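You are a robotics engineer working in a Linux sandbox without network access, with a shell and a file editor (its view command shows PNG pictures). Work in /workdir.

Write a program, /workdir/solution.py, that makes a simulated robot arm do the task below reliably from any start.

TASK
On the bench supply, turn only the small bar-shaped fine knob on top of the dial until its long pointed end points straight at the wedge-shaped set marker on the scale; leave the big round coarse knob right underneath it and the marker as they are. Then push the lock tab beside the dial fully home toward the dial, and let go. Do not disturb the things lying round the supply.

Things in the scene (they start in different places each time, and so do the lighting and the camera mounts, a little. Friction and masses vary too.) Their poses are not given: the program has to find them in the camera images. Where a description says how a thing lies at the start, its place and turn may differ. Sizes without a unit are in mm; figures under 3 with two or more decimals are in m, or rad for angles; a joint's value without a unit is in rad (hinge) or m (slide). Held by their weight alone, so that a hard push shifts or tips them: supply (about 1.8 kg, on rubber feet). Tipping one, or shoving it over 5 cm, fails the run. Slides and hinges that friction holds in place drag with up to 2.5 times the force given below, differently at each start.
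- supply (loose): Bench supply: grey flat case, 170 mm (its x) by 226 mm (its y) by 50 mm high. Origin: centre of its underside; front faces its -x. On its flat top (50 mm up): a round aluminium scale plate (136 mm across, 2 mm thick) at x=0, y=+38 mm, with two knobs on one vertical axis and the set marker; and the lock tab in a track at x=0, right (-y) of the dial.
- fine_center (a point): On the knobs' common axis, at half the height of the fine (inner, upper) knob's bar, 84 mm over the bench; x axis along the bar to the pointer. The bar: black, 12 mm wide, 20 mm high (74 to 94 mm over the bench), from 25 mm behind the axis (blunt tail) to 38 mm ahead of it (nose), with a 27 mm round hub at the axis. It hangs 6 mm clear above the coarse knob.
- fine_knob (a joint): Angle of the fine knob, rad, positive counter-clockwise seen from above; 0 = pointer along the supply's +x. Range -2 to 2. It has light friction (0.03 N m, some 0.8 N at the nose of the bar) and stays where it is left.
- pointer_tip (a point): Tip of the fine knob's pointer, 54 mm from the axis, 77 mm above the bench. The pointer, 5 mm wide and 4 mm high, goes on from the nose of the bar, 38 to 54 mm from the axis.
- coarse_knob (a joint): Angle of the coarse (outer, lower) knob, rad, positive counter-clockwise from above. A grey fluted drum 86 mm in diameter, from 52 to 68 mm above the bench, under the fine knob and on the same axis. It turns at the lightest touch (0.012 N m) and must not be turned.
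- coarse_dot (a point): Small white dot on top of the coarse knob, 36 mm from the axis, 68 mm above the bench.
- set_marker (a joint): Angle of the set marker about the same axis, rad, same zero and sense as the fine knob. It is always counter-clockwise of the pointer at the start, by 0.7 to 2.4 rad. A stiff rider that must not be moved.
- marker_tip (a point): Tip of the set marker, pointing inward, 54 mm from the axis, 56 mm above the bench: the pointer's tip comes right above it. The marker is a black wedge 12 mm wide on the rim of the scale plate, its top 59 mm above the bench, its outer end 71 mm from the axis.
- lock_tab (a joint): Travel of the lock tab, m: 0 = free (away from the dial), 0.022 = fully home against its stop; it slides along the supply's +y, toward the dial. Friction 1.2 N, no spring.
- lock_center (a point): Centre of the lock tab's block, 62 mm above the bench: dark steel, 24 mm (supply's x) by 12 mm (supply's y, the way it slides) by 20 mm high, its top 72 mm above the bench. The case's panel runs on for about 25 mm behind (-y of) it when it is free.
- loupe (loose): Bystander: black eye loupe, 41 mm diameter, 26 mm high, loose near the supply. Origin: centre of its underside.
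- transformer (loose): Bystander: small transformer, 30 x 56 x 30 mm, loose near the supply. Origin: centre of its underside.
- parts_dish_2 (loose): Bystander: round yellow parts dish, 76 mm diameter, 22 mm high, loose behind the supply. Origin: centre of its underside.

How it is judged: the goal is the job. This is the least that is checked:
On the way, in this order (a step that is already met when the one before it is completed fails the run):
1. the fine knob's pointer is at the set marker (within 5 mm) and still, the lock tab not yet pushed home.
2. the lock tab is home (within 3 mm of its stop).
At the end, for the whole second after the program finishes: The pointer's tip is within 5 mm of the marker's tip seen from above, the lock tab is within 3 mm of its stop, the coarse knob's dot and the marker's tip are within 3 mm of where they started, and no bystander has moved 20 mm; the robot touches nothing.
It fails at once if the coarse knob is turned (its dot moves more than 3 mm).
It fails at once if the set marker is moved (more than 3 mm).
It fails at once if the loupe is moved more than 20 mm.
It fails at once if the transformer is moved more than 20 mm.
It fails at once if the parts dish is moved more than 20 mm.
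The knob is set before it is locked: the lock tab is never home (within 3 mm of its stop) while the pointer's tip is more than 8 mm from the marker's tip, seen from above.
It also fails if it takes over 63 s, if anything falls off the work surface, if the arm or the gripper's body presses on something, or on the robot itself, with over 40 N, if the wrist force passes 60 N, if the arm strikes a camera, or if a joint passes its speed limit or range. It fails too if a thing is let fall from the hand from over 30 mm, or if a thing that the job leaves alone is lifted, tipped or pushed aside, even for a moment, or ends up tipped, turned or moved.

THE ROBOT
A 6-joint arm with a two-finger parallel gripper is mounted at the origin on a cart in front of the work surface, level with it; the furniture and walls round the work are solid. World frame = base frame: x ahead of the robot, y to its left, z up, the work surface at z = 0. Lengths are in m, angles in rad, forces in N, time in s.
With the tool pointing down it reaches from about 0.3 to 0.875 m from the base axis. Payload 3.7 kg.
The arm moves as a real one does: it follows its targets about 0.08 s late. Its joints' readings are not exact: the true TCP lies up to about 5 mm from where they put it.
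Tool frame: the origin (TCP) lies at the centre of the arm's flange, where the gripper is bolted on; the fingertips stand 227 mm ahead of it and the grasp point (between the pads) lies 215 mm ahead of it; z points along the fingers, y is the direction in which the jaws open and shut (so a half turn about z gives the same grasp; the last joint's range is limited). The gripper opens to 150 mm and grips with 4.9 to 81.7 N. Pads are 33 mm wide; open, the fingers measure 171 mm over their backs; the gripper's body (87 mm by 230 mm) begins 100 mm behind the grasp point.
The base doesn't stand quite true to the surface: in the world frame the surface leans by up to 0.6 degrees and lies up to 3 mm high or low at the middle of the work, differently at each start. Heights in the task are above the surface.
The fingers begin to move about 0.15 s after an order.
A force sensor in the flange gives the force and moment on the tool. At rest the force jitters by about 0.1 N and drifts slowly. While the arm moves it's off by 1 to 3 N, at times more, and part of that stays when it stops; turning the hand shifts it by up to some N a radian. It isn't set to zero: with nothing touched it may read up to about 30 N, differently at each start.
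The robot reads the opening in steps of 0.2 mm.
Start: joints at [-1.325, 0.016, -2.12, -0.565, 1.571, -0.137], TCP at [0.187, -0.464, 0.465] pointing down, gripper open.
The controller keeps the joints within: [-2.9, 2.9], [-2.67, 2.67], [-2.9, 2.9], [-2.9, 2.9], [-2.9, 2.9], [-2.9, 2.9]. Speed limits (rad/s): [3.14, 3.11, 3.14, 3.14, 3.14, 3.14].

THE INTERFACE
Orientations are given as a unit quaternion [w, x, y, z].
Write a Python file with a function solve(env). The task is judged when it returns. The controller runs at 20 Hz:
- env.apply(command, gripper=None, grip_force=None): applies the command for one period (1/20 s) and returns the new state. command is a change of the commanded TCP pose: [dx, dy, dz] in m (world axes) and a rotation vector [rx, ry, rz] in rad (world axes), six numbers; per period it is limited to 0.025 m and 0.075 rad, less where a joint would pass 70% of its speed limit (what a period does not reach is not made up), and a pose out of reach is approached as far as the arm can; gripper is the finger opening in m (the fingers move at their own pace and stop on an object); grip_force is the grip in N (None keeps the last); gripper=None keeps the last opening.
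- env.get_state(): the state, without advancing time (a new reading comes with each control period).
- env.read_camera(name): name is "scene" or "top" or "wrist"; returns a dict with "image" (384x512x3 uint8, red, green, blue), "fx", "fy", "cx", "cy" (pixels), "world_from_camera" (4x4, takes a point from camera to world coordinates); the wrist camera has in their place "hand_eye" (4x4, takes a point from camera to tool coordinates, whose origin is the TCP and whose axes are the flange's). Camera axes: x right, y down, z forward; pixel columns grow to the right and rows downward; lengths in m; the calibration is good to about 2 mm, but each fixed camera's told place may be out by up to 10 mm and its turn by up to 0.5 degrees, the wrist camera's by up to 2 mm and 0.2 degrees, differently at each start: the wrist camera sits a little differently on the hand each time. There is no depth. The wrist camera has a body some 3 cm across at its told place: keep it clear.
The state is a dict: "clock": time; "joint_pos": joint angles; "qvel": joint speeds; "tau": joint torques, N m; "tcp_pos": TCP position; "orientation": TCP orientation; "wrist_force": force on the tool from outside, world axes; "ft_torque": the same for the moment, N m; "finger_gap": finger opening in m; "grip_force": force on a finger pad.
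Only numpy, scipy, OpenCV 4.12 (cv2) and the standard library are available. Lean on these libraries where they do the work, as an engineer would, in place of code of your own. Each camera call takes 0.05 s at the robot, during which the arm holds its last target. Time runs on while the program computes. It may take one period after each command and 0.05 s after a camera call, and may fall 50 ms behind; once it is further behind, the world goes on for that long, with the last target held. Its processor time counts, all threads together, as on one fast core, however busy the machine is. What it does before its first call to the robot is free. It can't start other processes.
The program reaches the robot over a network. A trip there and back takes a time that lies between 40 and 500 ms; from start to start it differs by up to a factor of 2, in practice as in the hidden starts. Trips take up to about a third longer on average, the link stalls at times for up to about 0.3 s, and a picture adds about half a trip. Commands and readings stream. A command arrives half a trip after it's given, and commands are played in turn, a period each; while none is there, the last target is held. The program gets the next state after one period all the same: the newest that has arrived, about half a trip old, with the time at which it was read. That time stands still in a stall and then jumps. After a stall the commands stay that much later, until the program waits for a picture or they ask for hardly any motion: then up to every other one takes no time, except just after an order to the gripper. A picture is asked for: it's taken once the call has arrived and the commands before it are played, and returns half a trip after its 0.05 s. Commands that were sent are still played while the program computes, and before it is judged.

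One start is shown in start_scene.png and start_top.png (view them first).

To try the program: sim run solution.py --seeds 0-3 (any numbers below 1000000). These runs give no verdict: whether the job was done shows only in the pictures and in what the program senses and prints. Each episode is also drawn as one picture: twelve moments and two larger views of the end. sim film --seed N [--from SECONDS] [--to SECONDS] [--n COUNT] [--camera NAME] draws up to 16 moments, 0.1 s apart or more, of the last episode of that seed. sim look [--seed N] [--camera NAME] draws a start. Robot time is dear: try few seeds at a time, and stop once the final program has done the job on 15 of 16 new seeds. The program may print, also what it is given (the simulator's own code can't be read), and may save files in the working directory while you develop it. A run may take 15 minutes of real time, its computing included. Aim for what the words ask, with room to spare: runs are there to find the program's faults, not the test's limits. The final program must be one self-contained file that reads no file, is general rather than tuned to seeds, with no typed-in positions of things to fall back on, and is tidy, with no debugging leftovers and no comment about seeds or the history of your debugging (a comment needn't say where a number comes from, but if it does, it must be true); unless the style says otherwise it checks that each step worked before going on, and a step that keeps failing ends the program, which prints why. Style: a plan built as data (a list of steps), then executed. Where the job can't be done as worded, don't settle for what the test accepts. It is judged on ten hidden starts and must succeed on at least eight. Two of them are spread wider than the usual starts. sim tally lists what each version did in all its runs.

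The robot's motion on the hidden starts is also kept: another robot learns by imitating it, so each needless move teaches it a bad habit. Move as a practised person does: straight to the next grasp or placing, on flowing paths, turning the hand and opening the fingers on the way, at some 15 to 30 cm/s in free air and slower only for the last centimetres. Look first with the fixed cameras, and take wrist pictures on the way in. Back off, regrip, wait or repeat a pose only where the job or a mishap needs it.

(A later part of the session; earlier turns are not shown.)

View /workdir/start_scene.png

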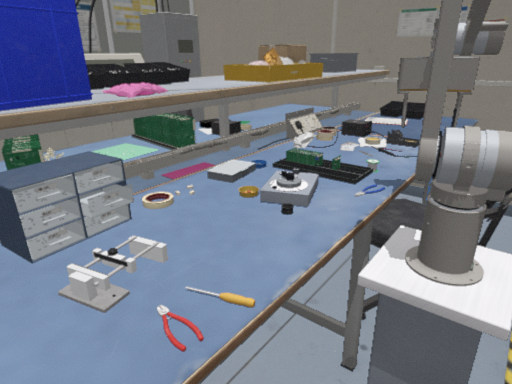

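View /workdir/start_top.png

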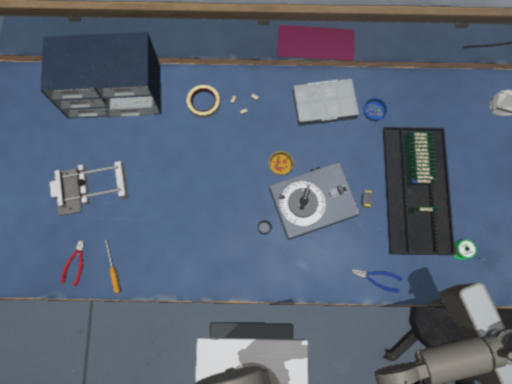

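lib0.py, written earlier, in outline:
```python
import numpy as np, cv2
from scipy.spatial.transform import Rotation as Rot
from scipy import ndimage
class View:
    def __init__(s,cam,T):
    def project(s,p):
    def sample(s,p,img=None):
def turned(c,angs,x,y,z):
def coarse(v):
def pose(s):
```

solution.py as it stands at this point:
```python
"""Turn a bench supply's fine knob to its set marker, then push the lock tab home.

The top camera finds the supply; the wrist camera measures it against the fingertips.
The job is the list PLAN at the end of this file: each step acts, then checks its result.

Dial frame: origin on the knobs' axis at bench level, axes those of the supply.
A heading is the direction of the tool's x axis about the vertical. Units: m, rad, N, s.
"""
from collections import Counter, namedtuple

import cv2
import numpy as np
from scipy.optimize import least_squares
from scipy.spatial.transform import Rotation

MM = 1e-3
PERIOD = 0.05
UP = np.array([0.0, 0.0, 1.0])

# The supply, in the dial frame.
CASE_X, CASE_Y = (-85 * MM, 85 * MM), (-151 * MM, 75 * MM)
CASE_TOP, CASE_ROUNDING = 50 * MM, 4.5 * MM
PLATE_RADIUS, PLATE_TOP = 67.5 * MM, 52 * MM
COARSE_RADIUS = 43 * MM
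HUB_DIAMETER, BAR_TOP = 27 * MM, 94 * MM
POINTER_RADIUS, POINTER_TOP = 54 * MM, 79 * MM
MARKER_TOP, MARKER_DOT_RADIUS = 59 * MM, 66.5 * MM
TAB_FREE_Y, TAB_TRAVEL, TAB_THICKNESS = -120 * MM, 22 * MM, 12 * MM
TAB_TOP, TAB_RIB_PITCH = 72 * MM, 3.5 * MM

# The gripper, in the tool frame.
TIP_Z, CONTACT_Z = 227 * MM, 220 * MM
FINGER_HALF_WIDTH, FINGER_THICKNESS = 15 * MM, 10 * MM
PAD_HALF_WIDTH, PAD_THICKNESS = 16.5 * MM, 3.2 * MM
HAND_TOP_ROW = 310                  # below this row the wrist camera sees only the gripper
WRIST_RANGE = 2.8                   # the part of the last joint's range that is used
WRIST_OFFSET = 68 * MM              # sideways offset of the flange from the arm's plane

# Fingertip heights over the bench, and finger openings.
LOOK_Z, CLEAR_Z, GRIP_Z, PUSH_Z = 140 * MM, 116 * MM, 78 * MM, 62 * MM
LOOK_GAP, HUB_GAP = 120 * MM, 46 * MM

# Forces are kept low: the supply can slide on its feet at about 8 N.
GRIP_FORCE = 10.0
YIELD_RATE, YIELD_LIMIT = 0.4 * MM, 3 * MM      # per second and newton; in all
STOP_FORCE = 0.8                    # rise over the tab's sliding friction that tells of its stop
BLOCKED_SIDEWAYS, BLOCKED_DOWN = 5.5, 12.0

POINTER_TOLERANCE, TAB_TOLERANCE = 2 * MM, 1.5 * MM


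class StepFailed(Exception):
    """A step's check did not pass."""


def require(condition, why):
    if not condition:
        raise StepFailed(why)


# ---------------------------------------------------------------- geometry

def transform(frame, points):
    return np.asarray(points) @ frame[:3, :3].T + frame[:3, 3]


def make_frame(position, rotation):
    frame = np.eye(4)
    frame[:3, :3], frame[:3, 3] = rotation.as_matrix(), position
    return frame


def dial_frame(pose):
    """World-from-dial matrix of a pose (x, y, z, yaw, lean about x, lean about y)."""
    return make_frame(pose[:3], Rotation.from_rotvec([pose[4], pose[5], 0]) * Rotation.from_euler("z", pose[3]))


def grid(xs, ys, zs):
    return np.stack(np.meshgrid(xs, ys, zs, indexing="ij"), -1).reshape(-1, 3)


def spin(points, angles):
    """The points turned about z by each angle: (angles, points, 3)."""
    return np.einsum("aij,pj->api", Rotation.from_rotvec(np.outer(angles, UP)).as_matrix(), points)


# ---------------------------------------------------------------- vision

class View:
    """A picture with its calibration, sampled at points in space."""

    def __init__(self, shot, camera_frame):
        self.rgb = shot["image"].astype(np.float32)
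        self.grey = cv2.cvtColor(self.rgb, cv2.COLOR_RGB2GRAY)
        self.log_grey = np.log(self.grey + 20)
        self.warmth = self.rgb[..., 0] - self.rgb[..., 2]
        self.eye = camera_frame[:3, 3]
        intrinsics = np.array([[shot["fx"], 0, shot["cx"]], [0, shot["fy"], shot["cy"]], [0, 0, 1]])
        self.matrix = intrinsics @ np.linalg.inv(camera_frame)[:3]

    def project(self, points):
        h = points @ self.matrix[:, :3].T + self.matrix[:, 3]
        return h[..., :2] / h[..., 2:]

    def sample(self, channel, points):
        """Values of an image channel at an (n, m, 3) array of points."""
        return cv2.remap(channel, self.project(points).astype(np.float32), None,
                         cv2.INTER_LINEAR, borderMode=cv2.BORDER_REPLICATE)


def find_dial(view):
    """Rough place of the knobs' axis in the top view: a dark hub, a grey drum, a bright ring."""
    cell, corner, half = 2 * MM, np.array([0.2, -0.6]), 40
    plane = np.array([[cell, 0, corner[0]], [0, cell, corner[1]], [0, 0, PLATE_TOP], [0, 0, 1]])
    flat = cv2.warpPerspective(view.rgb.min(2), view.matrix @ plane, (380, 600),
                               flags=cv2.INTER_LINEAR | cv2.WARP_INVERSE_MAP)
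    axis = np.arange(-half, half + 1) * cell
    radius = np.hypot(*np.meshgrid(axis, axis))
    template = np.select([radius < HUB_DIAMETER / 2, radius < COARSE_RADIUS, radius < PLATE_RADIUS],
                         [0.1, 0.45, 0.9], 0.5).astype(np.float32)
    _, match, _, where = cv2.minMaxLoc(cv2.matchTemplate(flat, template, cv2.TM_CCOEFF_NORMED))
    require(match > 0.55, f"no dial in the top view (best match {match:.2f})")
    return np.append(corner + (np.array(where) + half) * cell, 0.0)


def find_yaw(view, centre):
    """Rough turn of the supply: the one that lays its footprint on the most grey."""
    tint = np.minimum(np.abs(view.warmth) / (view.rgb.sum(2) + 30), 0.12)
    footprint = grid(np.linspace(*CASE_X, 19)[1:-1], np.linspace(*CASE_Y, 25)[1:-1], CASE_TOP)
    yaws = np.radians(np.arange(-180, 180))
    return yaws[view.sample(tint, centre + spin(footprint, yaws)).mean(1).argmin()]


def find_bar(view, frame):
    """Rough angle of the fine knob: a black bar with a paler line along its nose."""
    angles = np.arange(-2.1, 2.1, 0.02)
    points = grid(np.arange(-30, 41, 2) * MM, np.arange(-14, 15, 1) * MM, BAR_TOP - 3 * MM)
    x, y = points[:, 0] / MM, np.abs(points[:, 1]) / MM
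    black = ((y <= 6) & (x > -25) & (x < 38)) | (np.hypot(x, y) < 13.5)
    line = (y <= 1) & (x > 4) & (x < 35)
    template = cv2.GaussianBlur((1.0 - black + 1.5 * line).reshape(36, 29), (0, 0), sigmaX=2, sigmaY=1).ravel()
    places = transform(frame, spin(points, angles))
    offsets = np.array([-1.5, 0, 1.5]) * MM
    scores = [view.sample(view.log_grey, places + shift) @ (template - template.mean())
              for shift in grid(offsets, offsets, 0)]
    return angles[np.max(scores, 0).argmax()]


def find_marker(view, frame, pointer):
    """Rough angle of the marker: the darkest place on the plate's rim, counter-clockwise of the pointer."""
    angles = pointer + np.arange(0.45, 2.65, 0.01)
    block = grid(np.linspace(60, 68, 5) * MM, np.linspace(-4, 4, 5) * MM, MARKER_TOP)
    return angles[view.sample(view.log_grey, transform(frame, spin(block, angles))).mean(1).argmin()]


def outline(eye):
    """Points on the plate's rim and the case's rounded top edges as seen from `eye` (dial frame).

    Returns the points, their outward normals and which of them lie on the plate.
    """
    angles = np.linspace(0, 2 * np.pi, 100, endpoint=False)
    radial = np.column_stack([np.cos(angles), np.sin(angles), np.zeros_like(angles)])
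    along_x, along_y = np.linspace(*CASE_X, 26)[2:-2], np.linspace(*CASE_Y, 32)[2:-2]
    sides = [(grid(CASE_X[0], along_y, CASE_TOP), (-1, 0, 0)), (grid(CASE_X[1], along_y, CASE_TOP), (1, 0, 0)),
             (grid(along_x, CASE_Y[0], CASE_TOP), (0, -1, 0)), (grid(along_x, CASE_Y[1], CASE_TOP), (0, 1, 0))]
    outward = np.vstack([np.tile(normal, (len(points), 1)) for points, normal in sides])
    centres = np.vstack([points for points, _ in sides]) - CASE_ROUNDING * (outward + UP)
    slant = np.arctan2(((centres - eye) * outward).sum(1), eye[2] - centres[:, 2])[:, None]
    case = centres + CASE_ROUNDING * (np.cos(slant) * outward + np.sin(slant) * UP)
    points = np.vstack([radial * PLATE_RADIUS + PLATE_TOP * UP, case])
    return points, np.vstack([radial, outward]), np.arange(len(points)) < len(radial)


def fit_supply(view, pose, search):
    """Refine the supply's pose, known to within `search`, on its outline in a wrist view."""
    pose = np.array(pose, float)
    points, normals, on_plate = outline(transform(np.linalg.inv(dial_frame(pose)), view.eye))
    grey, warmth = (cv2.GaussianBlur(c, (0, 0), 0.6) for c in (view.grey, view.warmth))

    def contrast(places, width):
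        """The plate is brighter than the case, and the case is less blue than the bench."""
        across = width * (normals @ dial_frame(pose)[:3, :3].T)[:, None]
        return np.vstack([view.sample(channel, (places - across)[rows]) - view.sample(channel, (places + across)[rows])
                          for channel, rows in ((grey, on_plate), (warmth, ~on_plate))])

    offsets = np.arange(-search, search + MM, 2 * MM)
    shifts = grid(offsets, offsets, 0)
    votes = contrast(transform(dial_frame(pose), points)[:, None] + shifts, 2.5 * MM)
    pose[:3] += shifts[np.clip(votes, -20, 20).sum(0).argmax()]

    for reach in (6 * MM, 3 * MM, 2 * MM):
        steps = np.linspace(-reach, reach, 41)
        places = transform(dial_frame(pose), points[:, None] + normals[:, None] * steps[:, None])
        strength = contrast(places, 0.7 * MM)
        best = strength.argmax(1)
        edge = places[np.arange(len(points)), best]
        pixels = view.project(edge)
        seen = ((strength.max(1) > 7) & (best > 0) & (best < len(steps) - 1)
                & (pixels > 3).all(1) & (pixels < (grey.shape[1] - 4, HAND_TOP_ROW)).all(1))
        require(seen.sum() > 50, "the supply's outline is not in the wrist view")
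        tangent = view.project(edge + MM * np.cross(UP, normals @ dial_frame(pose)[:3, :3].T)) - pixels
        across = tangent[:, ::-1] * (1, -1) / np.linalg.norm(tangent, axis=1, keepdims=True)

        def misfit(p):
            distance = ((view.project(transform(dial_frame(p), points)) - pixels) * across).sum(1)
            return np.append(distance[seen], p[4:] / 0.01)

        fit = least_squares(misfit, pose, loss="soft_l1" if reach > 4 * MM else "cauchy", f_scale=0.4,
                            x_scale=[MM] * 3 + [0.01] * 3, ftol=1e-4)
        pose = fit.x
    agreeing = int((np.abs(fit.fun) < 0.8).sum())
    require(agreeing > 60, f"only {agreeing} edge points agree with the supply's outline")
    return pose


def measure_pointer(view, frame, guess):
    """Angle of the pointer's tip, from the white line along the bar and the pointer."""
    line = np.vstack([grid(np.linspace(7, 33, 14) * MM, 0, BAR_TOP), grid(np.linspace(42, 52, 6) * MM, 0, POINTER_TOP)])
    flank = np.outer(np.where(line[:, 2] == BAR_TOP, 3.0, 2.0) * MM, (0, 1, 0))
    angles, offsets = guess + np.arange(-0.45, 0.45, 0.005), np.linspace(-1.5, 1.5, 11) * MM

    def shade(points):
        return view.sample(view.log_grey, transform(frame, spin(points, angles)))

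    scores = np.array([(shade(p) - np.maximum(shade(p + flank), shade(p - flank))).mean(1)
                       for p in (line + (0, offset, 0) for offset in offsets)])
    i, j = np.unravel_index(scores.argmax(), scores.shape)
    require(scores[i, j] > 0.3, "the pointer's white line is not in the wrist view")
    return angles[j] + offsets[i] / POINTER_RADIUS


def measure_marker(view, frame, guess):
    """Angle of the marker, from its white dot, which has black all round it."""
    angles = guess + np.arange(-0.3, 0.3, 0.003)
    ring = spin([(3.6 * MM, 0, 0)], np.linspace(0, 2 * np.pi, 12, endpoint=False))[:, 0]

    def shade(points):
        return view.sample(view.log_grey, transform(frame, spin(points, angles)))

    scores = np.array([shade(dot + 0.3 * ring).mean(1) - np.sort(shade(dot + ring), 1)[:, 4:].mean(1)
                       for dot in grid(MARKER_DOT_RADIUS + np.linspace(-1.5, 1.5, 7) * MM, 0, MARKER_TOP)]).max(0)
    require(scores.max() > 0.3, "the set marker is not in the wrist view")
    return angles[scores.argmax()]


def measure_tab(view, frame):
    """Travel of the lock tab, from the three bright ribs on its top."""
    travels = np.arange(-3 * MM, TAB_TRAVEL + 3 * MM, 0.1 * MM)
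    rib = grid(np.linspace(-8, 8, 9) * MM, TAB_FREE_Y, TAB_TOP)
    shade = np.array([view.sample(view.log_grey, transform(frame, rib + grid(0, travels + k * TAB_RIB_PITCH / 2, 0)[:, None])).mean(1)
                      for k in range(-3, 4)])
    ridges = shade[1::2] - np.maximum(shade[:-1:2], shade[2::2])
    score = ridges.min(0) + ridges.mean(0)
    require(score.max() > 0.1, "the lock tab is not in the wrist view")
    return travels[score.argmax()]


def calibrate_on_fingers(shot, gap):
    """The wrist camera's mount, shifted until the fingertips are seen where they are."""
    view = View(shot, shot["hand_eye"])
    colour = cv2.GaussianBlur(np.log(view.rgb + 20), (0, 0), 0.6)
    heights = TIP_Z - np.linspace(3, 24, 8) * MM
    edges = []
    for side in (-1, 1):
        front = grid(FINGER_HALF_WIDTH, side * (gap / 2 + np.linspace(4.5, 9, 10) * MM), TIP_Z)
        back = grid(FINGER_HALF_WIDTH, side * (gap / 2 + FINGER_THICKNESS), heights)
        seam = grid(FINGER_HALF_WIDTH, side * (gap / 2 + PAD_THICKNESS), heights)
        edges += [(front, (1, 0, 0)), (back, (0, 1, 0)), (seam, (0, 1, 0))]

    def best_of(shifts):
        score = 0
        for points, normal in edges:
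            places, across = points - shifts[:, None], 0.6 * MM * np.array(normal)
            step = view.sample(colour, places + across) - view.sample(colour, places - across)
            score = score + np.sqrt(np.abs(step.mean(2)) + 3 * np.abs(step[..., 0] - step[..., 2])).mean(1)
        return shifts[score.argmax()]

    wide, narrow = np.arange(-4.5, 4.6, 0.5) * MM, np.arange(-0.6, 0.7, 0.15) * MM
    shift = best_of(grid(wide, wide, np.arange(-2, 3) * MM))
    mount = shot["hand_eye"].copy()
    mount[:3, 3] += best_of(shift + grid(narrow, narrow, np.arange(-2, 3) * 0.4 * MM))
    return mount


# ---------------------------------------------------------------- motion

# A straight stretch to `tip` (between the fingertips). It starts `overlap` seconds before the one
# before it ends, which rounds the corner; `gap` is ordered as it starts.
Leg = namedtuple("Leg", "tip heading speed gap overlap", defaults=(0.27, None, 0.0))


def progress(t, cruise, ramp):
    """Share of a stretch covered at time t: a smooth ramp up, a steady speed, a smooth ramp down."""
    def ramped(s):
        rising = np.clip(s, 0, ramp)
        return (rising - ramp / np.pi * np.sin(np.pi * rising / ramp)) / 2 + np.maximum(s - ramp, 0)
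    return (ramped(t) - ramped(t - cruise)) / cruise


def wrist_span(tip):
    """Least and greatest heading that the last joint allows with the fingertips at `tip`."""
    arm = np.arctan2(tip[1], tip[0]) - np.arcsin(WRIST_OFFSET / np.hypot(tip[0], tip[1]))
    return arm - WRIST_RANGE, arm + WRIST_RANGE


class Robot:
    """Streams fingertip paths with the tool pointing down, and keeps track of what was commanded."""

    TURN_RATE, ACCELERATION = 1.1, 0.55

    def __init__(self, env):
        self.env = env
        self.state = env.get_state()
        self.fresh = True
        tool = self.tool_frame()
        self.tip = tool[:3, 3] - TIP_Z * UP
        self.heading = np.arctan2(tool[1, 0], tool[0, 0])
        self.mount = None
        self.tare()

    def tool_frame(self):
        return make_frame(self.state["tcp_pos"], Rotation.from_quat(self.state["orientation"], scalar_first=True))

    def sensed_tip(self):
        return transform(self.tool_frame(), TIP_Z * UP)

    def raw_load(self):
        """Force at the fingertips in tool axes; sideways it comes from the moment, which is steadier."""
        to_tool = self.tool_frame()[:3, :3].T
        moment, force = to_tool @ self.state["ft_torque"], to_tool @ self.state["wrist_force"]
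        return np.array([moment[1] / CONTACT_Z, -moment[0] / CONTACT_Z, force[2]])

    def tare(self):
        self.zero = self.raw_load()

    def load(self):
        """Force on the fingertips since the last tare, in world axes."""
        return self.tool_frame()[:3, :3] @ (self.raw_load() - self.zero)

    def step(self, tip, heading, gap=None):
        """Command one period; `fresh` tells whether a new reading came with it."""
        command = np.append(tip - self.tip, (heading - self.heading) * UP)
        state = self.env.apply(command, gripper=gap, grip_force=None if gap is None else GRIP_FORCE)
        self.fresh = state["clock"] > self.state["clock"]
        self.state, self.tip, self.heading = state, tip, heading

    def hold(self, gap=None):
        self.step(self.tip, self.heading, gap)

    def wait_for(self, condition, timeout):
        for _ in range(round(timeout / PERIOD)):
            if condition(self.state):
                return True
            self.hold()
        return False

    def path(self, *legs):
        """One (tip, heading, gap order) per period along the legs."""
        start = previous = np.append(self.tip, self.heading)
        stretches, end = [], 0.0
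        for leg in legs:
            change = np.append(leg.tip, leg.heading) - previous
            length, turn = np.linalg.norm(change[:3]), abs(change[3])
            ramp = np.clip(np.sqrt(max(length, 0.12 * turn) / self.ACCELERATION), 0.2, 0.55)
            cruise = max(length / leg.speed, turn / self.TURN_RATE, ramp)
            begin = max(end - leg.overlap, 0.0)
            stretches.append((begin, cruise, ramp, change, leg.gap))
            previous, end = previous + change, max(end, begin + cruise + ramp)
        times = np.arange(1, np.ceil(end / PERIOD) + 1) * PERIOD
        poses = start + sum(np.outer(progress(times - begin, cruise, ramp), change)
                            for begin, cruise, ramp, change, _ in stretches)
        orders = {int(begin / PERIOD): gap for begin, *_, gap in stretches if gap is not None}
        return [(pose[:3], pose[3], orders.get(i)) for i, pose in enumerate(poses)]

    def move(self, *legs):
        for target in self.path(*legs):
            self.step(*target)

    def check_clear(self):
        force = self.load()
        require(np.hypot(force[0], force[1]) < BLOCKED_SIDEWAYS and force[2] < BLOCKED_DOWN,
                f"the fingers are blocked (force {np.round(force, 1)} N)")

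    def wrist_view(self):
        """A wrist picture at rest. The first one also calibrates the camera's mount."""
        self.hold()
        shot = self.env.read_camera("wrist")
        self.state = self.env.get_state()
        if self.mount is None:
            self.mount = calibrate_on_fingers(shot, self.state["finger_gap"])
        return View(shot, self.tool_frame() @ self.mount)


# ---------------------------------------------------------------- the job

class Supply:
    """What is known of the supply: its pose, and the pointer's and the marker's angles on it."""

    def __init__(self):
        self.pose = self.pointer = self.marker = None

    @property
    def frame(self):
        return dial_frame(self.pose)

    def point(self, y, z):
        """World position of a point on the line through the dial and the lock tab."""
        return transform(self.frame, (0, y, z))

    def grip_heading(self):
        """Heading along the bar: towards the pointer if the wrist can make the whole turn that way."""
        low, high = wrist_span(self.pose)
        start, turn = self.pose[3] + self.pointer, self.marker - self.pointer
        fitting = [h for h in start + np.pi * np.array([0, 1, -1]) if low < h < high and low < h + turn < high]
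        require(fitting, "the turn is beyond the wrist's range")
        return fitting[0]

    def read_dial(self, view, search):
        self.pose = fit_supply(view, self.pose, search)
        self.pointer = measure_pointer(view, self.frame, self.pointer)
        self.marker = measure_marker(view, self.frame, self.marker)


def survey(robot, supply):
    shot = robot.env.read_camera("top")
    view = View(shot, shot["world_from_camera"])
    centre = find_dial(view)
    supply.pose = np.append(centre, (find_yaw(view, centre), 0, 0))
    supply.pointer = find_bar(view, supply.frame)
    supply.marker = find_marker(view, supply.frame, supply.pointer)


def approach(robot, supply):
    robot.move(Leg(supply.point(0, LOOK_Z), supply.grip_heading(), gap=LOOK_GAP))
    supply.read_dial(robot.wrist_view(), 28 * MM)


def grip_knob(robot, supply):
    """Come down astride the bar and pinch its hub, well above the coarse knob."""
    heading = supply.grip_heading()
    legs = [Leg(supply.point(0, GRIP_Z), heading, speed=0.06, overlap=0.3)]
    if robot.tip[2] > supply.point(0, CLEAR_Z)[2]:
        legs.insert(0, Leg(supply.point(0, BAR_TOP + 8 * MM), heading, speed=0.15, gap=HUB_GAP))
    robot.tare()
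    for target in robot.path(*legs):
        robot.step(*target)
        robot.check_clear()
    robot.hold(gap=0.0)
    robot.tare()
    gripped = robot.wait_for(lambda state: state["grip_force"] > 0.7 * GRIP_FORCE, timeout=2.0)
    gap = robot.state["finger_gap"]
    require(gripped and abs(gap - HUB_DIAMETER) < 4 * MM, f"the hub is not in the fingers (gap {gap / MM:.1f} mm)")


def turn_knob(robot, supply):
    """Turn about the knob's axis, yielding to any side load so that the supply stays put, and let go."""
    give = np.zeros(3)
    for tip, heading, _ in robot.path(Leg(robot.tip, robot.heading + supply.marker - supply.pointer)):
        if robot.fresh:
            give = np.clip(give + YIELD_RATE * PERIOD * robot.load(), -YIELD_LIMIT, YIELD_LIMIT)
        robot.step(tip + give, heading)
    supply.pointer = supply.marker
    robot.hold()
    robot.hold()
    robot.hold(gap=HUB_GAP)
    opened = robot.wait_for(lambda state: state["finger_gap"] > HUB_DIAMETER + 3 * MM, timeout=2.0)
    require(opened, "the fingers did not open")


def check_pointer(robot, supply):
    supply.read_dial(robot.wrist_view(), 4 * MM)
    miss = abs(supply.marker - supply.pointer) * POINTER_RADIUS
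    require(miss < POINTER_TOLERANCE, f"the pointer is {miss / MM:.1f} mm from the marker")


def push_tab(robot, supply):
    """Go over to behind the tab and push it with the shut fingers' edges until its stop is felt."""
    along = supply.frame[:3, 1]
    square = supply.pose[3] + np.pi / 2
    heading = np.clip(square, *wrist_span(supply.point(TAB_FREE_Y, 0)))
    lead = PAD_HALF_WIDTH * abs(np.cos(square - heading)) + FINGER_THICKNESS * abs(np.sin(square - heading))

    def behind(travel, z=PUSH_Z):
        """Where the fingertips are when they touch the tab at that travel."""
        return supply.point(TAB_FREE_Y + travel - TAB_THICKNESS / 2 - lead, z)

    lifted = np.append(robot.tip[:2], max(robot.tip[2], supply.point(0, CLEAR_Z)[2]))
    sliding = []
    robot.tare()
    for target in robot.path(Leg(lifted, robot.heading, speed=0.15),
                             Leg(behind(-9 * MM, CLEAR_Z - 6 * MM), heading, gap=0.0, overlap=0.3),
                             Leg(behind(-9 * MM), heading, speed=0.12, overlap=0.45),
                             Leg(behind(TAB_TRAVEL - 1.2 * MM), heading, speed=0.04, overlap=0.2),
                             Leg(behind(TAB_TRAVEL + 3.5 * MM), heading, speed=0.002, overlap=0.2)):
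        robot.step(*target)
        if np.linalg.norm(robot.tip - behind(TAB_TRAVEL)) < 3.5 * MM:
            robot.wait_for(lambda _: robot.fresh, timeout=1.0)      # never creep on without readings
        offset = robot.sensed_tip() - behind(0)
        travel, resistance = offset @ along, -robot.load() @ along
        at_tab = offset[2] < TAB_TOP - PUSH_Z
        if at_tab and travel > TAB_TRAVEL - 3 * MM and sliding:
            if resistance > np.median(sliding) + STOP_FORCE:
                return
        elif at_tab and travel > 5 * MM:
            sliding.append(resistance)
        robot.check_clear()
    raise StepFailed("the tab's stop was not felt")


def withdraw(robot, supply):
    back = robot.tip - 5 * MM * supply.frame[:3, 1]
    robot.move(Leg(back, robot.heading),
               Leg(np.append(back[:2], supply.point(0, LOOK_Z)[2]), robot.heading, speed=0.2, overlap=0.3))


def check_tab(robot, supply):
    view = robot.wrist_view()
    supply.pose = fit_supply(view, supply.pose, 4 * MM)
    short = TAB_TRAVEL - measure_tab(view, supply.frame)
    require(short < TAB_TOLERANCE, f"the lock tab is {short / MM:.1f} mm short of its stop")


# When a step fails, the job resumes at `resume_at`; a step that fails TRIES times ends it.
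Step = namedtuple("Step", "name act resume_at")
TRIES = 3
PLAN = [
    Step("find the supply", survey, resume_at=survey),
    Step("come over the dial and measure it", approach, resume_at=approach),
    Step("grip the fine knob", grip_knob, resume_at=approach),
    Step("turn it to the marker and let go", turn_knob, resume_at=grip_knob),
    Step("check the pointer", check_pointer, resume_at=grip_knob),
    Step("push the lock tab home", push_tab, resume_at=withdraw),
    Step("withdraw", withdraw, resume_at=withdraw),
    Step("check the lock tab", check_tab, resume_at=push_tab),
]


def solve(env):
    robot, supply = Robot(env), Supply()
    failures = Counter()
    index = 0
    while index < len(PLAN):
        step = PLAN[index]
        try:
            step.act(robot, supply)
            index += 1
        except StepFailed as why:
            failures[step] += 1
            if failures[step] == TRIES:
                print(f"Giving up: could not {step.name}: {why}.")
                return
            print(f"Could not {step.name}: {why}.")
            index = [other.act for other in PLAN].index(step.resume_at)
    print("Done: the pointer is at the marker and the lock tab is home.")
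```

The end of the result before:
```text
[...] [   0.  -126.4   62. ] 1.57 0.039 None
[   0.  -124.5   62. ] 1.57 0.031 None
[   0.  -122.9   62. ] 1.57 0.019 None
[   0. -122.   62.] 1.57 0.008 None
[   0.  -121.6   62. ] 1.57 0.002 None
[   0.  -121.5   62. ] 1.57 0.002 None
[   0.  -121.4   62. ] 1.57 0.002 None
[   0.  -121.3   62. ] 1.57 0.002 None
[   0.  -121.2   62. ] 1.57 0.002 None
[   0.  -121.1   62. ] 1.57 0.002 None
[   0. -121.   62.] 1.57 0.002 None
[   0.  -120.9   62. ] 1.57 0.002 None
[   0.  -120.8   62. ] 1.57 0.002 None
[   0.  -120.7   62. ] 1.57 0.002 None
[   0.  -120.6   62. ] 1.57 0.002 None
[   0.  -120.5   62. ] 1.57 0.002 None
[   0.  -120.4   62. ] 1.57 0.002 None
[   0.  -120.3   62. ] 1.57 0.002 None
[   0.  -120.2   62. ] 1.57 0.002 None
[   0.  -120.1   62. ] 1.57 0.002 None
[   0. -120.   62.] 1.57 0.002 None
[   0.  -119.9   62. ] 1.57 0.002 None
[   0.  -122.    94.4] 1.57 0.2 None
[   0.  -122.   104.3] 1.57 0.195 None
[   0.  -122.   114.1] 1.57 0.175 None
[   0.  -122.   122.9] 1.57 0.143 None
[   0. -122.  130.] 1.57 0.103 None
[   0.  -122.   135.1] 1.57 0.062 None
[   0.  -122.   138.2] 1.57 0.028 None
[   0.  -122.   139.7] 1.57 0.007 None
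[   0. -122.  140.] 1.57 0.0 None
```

```bash
cd /workdir; python3 - <<'E'
s=open('solution.py').read()
s=s.replace('''    def wrist_view(self):
        """A wrist picture at rest. The first one also calibrates the camera's mount."""''','''    def wrist_view(self, calibrate=False):
        """A wrist picture at rest. Calibrating the camera's mount needs the fingers wide open."""''').replace("        if self.mount is None:\n","        if calibrate:\n").replace("supply.read_dial(robot.wrist_view(), 28 * MM)","supply.read_dial(robot.wrist_view(calibrate=True), 28 * MM)")
open('solution.py','w').write(s)
E
cat > wrap.py <<'E'
_solve=solve
def solve(env):
    global PLAN
    np.set_printoptions(precision=3,suppress=True)
    env=Rec(env);mem={}
    def traced(f):
        def g(r,s):
            t0=r.tip.copy()
            try: f(r,s)
            finally:
                if f in(survey,approach,check_pointer,check_tab): x='axis %s ang %s ptr %.3f mk %.3f'%(np.round(s.point(0,.052)*1e3,1),s.pose[3:],s.pointer,s.marker)
                elif f is turn_knob: x='give %s heading %.2f'%((r.tip-t0)*1e3,r.heading)
                elif f is push_tab: x='travel %.1f load %s'%((r.sensed_tip()-s.point(-.1425,PUSH_Z))@s.frame[:3,1]*1e3,r.load())
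                else: x=''
                print('%.1f'%r.state['clock'],f.__name__,x)
        return g
    tr={p.act:traced(p.act) for p in PLAN};old=PLAN
    PLAN=[Step(p.name,tr[p.act],tr[p.resume_at]) for p in PLAN]
    try: _solve(env)
    finally: env.save('d');PLAN=old
E
cat solution.py rec.py wrap.py > dev.py; sim run dev.py --seeds 5-8; python3 pl.py d 4; python3 -c "
import cv2,numpy as np
a=cv2.imread('m0.png');cv2.imwrite('m0.png',np.vstack([a[[*range(0,280),*range(560,1120)],:1800],a[[*range(0,280),*range(560,1120)],1800:]]))
a=cv2.imread('m1.png');cv2.imwrite('m1.png',np.vstack([a[i*768:i*768+384] for i in range(4)]))"
```

View /workdir/m0.png

View /workdir/m1.png

```text
seed 5: ran (14.41 s, 0.19 s of it while the program computed)
  peaks (forces smoothed over 0.04 s; joint_speed as a share of its limit): {'wrist_N': 12.57, 'joint_speed': 0.47}
  printed:
    0.0 survey axis [458. 106.  52.] ang [-0.175  0.     0.   ] ptr -1.280 mk 0.540
    3.5 approach axis [456.5 109.6  51. ] ang [-0.176  0.023  0.007] ptr -1.254 mk 0.555
    5.0 grip_knob 
    7.6 turn_knob give [-1.786 -1.575 -0.816] heading 0.38
    7.9 check_pointer axis [455.1 108.6  50.9] ang [-0.17   0.009  0.019] ptr 0.551 mk 0.546
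    11.9 push_tab travel 23.2 load [-0.784 -4.988  1.889]
    12.8 withdraw 
    13.1 check_tab axis [454.9 108.9  51.4] ang [-0.171  0.023  0.001] ptr 0.551 mk 0.546
    Done: the pointer is at the marker and the lock tab is home.
seed 6: ran (13.81 s, 0.18 s of it while the program computed)
  peaks (forces smoothed over 0.04 s; joint_speed as a share of its limit): {'wrist_N': 7.37, 'joint_speed': 0.48}
  printed:
    0.0 survey axis [476.   2.  52.] ang [-0.035  0.     0.   ] ptr -0.500 mk 0.790
    3.4 approach axis [472.2   9.5  54.3] ang [-0.037  0.011  0.015] ptr -0.509 mk 0.775
    4.8 grip_knob 
    7.0 turn_knob give [-0.657 -1.262 -0.631] heading 0.74
    7.4 check_pointer axis [472.3   8.7  54.3] ang [-0.035  0.002  0.019] ptr 0.771 mk 0.769
    11.1 push_tab travel 22.8 load [ 1.268 -3.041  2.273]
    12.0 withdraw 
    12.4 check_tab axis [471.4   8.7  53.5] ang [-0.036  0.009  0.012] ptr 0.771 mk 0.769
    Done: the pointer is at the marker and the lock tab is home.
seed 7: ran (14.58 s, 0.18 s of it while the program computed)
  peaks (forces smoothed over 0.04 s; joint_speed as a share of its limit): {'wrist_N': 9.26, 'joint_speed': 0.46}
  printed:
    0.0 survey axis [610.  26.  52.] ang [-0.576  0.     0.   ] ptr -1.040 mk 1.020
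    3.6 approach axis [604.4  29.3  53.1] ang [-0.558  0.021  0.003] ptr -1.059 mk 0.996
    5.0 grip_knob 
    7.9 turn_knob give [-0.244 -1.427 -0.938] heading 0.44
    8.2 check_pointer axis [603.7  28.2  53.1] ang [-0.557  0.003  0.008] ptr 0.995 mk 0.984
    12.0 push_tab travel 23.0 load [-0.676 -4.918  1.466]
    12.9 withdraw 
    13.2 check_tab axis [602.8  28.3  53.3] ang [-0.555  0.019 -0.001] ptr 0.995 mk 0.984
    Done: the pointer is at the marker and the lock tab is home.
seed 8: ran (13.87 s, 0.18 s of it while the program computed)
  peaks (forces smoothed over 0.04 s; joint_speed as a share of its limit): {'wrist_N': 8.61, 'joint_speed': 0.45}
  printed:
    0.0 survey axis [502.  96.  52.] ang [-0.035  0.     0.   ] ptr -0.520 mk 0.630
    3.7 approach axis [497.8 104.2  51.4] ang [0.034 0.01  0.011] ptr -0.599 mk 0.555
    5.1 grip_knob 
    7.2 turn_knob give [ 0.147 -0.329 -0.935] heading 0.59
    7.4 check_pointer axis [498.4 103.5  50.7] ang [ 0.034 -0.003  0.017] ptr 0.550 mk 0.555
    11.4 push_tab travel 22.8 load [ 1.722 -4.021  1.592]
    12.3 withdraw 
    12.5 check_tab axis [498.2 103.4  51.2] ang [0.036 0.014 0.006] ptr 0.550 mk 0.555
    Done: the pointer is at the marker and the lock tab is home.
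seed 5 drawn, picture: /workdir/pics/film_10_5.png
seed 6 drawn, picture: /workdir/pics/film_10_6.png
seed 7 drawn, picture: /workdir/pics/film_10_7.png
seed 8 drawn, picture: /workdir/pics/film_10_8.png
4 run
```

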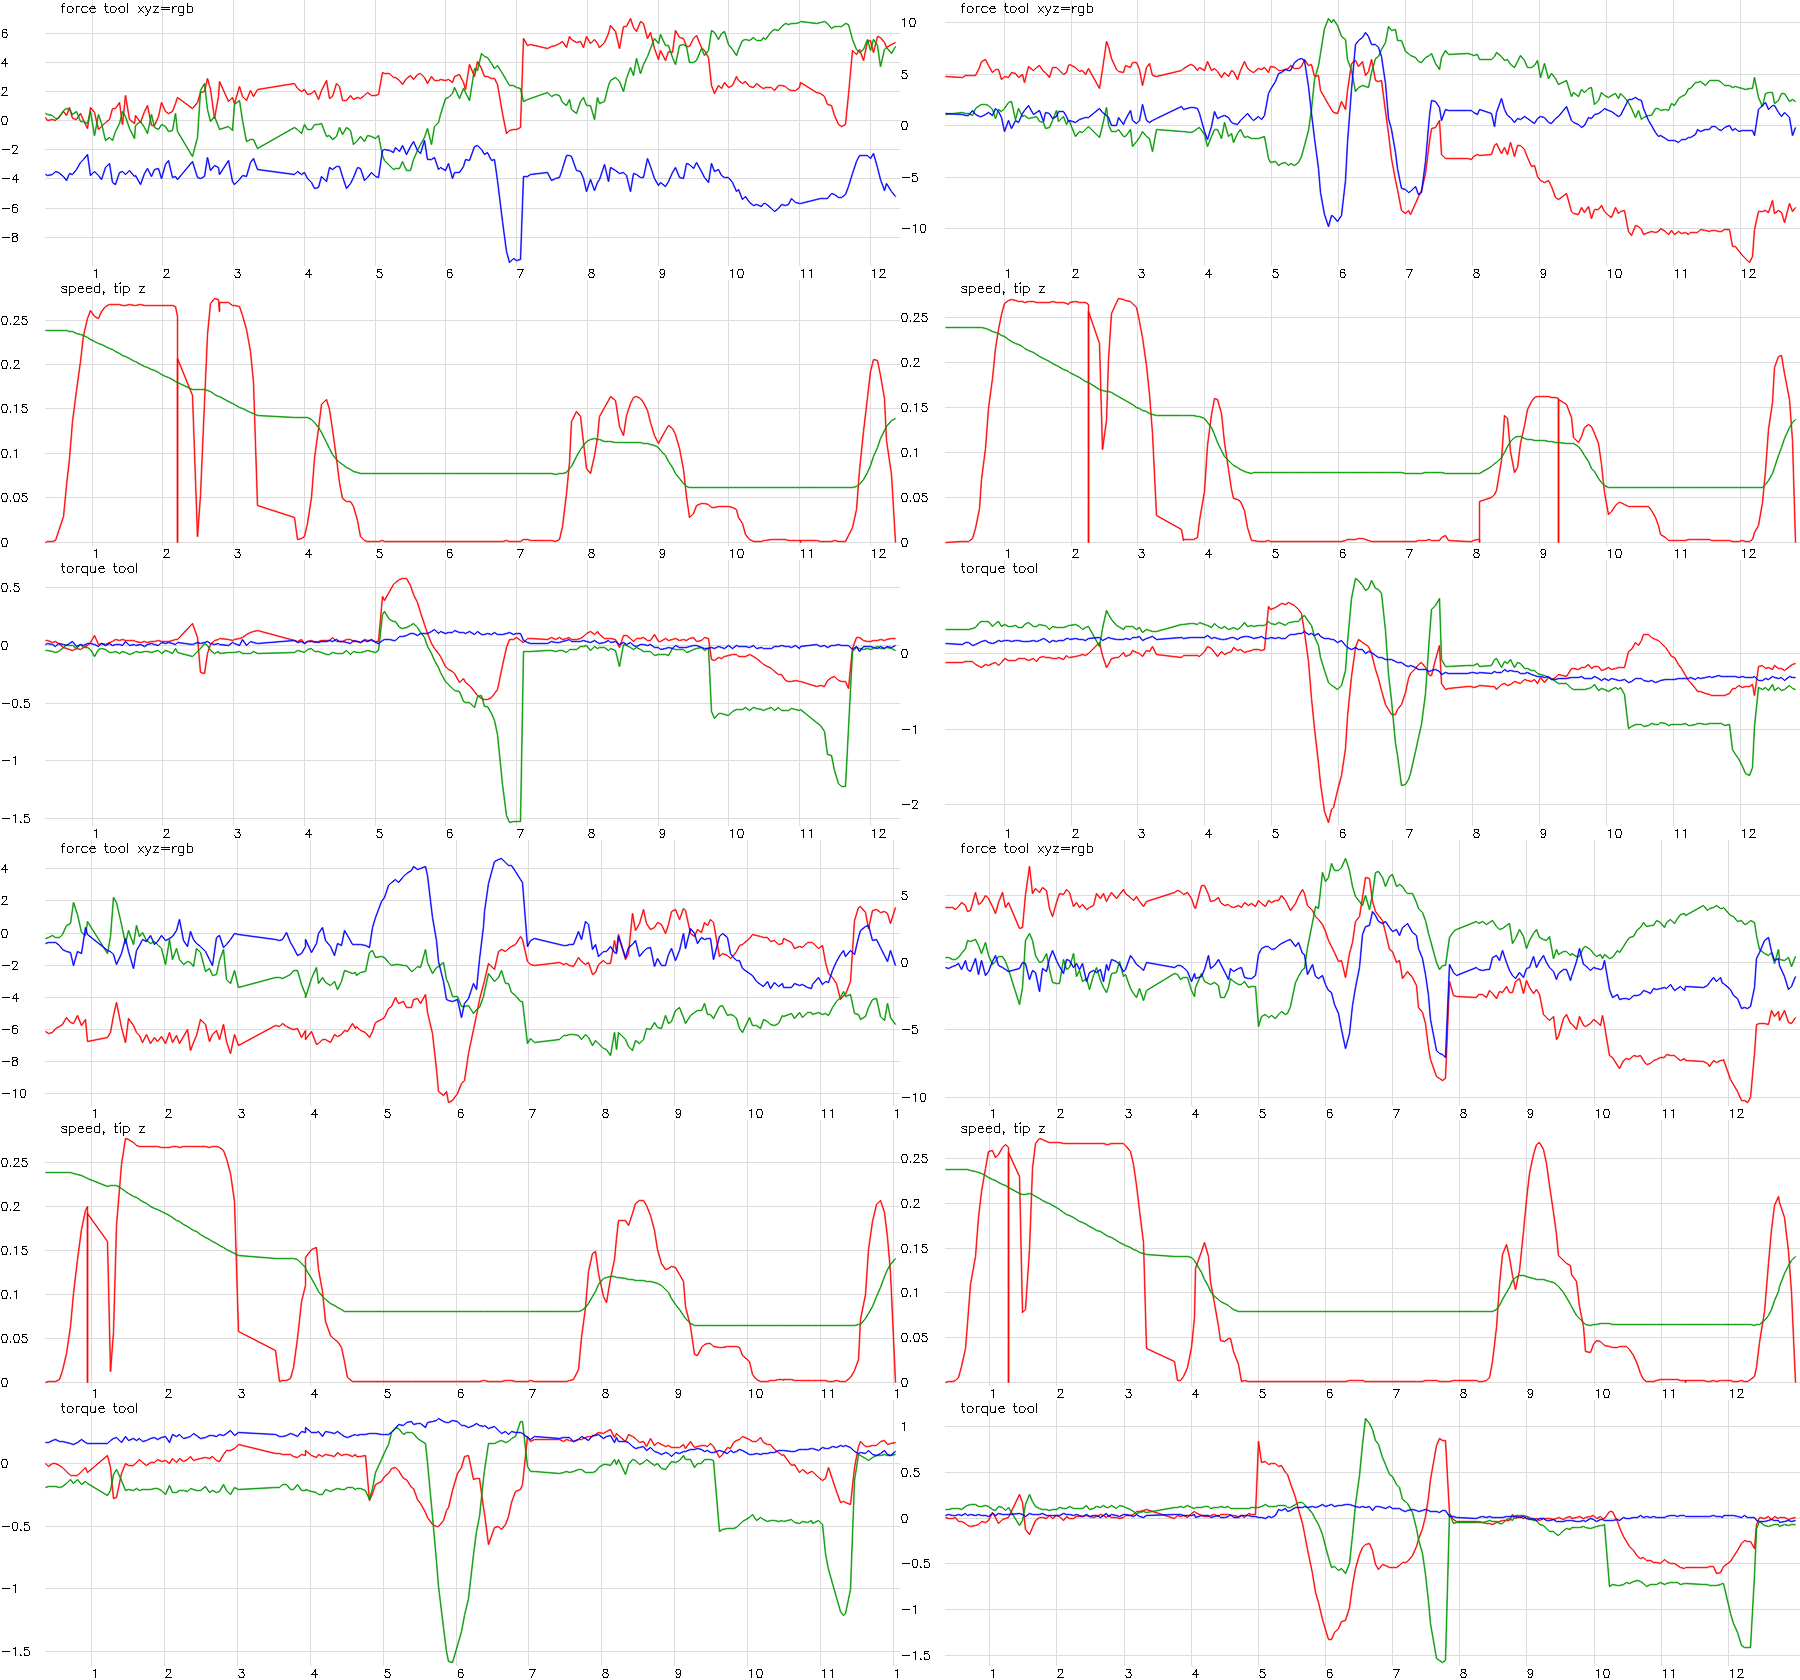

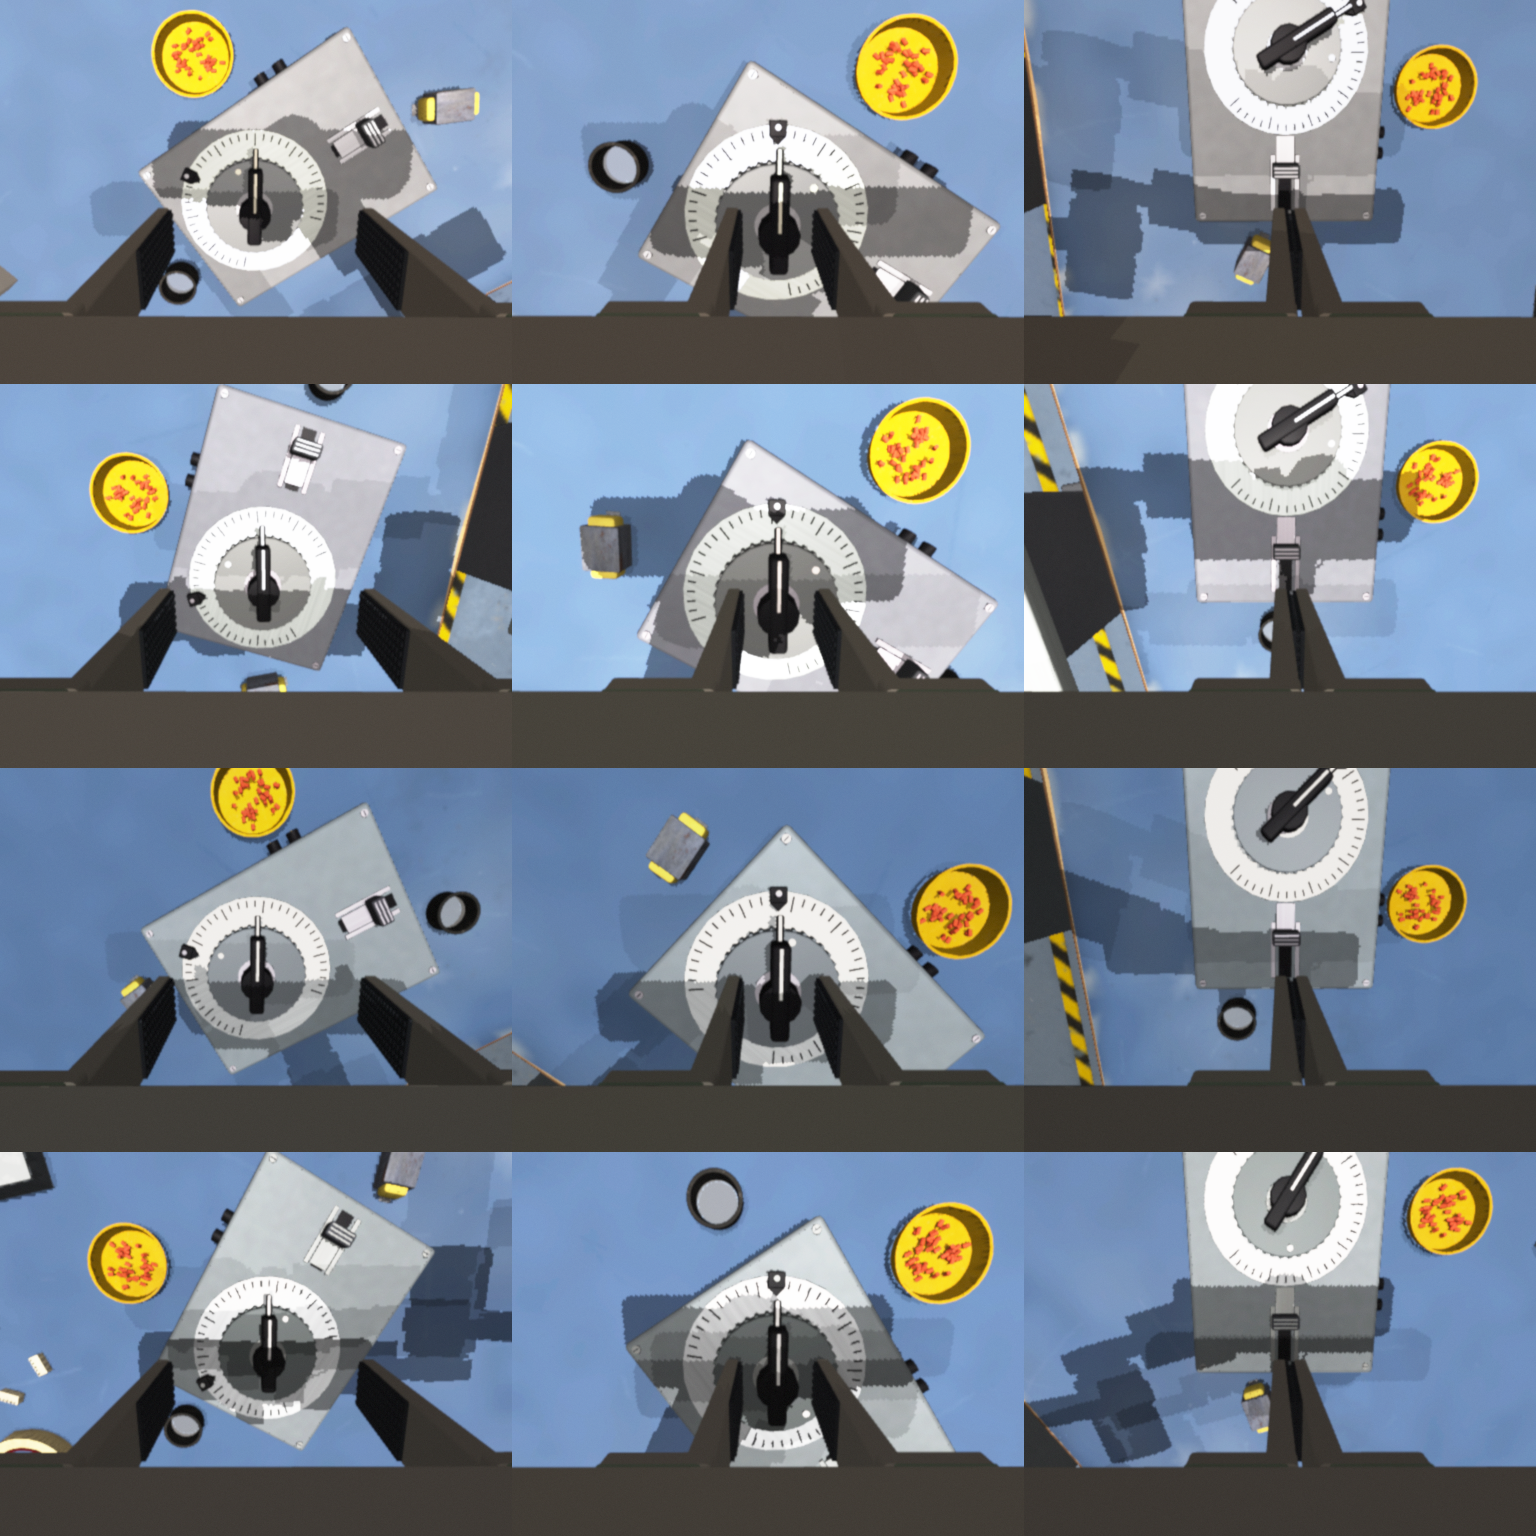

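```bash
cd /workdir; cat > t4.py <<'E'
from solution import *
import pickle,glob
from lib0 import pose as P
np.set_printoptions(precision=2,suppress=True,linewidth=170)
runs=[]
for f in sorted(glob.glob('data/p1*')):
    d=pickle.load(open(f,'rb'));runs.append((d['top'],d['pics']))
for f in sorted(glob.glob('data/p2*'))+sorted(glob.glob('data/d_*')):
    d=pickle.load(open(f,'rb'));p=[(w,s) for n,w,s,i in d['pics'][1:]];runs.append((d['pics'][0][1],p[:4] if 'p2' in f else p))
print({(w['fx'],w['cx'],w['cy'],w['hand_eye'][0,3]) for c,p in runs for w,s in p})
def trial(rv,dc=(0,0),fs=0):
  E=[];Tl=[];S=[]
  for c,pics in runs:
    v=View(c,c['world_from_camera']);ce=find_dial(v);q=np.r_[ce,find_yaw(v,ce),0,0];H=None;A=[];b=[];t=[]
    for w,s in pics:
        w=dict(w);h=w['hand_eye'].copy();h[:3,:3]=Rotation.from_rotvec(rv).as_matrix()@h[:3,:3];w['hand_eye']=h;w['cx']+=dc[0];w['cy']+=dc[1];w['fx']*=1+fs;w['fy']*=1+fs
        if H is None: H=calibrate_on_fingers(w,s['finger_gap']);S.append((H-h)[:3,3])
        q=fit_supply(View(w,P(s)@H),q,.026);A.append(np.c_[np.eye(2),P(s)[:2,:2]]);b.append(transform(dial_frame(q),(0,0,.08))[:2]);t.append(q[4:])
    A=np.vstack(A);E.append(np.linalg.lstsq(A,np.concatenate(b),rcond=None)[0][2:]);Tl.append(np.linalg.lstsq(A,np.concatenate(t),rcond=None)[0][2:])
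  E,Tl,S=np.array(E)*1e3,np.array(Tl)*1e3,np.array(S)*1e3
  print(rv,dc,fs,'pos bias',E.mean(0),E.std(0),'tilt bias',Tl.mean(0),Tl.std(0),'shift',S.mean(0),S.std(0));return E
print(trial([0,0,0]).T);trial([0,.007,0]);trial([0,0,0],(0,2));trial([0,0,0],(0,-2));trial([0,0,0],(0,0),.01);trial([0,0,0],(0,0),-.01)
E
OMP_NUM_THREADS=1 python3 t4.py
```

```text
{(331.23228435984544, 248.37527724914233, 189.879527396371, np.float64(0.07813026735292629)), (331.23228435984544, 248.37527724914233, 189.879527396371, np.float64(0.07813411394666812)), (331.23228435984544, 248.37527724914233, 189.879527396371, np.float64(0.0781293431371396)), (331.23228435984544, 248.37527724914233, 189.879527396371, np.float64(0.07813378821996407)), (331.23228435984544, 248.37527724914233, 189.879527396371, np.float64(0.07813117500204114)), (331.23228435984544, 248.37527724914233, 189.879527396371, np.float64(0.0781311750020412)), (331.23228435984544, 248.37527724914233, 189.879527396371, np.float64(0.07813117500204125)), (331.23228435984544, 248.37527724914233, 189.879527396371, np.float64(0.07813189535248888)), (331.23228435984544, 248.37527724914233, 189.879527396371, np.float64(0.07813117500204131)), (331.23228435984544, 248.37527724914233, 189.879527396371, np.float64(0.0781342341260794)), (331.23228435984544, 248.37527724914233, 189.879527396371, np.float64(0.07813112936102756)), (331.23228435984544, 248.37527724914233, 189.879527396371, np.float64(0.07813189535248893)), (331.23228435984544, 248.37527724914233, 189.879527396371, np.float64(0.07813117500204136)), (331.23228435984544, 248.37527724914233, 189.879527396371, np.float64(0.0781341139466678)), (331.23228435984544, 248.37527724914233, 189.879527396371, np.float64(0.07812934313713996)), (331.23228435984544, 248.37527724914233, 189.879527396371, np.float64(0.07813026735292627)), (331.23228435984544, 248.37527724914233, 189.879527396371, np.float64(0.0781318953524891)), (331.23228435984544, 248.37527724914233, 189.879527396371, np.float64(0.078134113946668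)), (331.23228435984544, 248.37527724914233, 189.879527396371, np.float64(0.07813026735292639)), (331.23228435984544, 248.37527724914233, 189.879527396371, np.float64(0.07813026735292644)), (331.23228435984544, 248.37527724914233, 189.879527396371, np.float64(0.07813411394666814)), (331.23228435984544, 248.37527724914233, 189.879527396371, np.float64(0.07813423412607924)), (331.23228435984544, 248.37527724914233, 189.879527396371, np.float64(0.07813411394666825)), (331.23228435984544, 248.37527724914233, 189.879527396371, np.float64(0.0781342341260793)), (331.23228435984544, 248.37527724914233, 189.879527396371, np.float64(0.0781337882199642)), (331.23228435984544, 248.37527724914233, 189.879527396371, np.float64(0.07812934313713986)), (331.23228435984544, 248.37527724914233, 189.879527396371, np.float64(0.07813112936102758)), (331.23228435984544, 248.37527724914233, 189.879527396371, np.float64(0.07813378821996436)), (331.23228435984544, 248.37527724914233, 189.879527396371, np.float64(0.07813411394666796))}
[0, 0, 0] (0, 0) 0 pos bias [-0.37 -0.25] [0.26 0.26] tilt bias [-1.97 -4.36] [1.89 1.93] shift [ 0.93 -1.05  0.43] [0.92 0.58 0.61]
[[-0.66  0.01 -0.27 -0.78 -0.33 -0.33 -0.07 -0.55]
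 [-0.23  0.16 -0.27  0.02 -0.08 -0.66 -0.46 -0.5 ]]
[0, 0.007, 0] (0, 0) 0 pos bias [ 0.06 -0.32] [0.3  0.26] tilt bias [-1.43  2.51] [1.63 2.07] shift [-0.38 -1.06 -0.48] [0.9  0.59 0.54]
[0, 0, 0] (0, 2) 0 pos bias [ 0.   -0.35] [0.22 0.29] tilt bias [-2.95 -2.6 ] [1.69 1.88] shift [-0.26 -1.04  0.12] [0.83 0.58 0.77]
[0, 0, 0] (0, -2) 0 pos bias [-0.7  -0.19] [0.26 0.33] tilt bias [-1.01 -6.25] [1.61 1.99] shift [ 2.14 -1.08  0.85] [0.9  0.61 0.6 ]
[0, 0, 0] (0, 0) 0.01 pos bias [-0.59 -0.22] [0.19 0.3 ] tilt bias [-1.39 -2.69] [1.76 2.23] shift [ 1.44 -1.07 -1.7 ] [0.87 0.6  0.72]
[0, 0, 0] (0, 0) -0.01 pos bias [-0.07 -0.32] [0.24 0.25] tilt bias [-2.53 -5.98] [1.94 2.02] shift [ 0.51 -1.06  2.12] [0.91 0.6  0.54]
```

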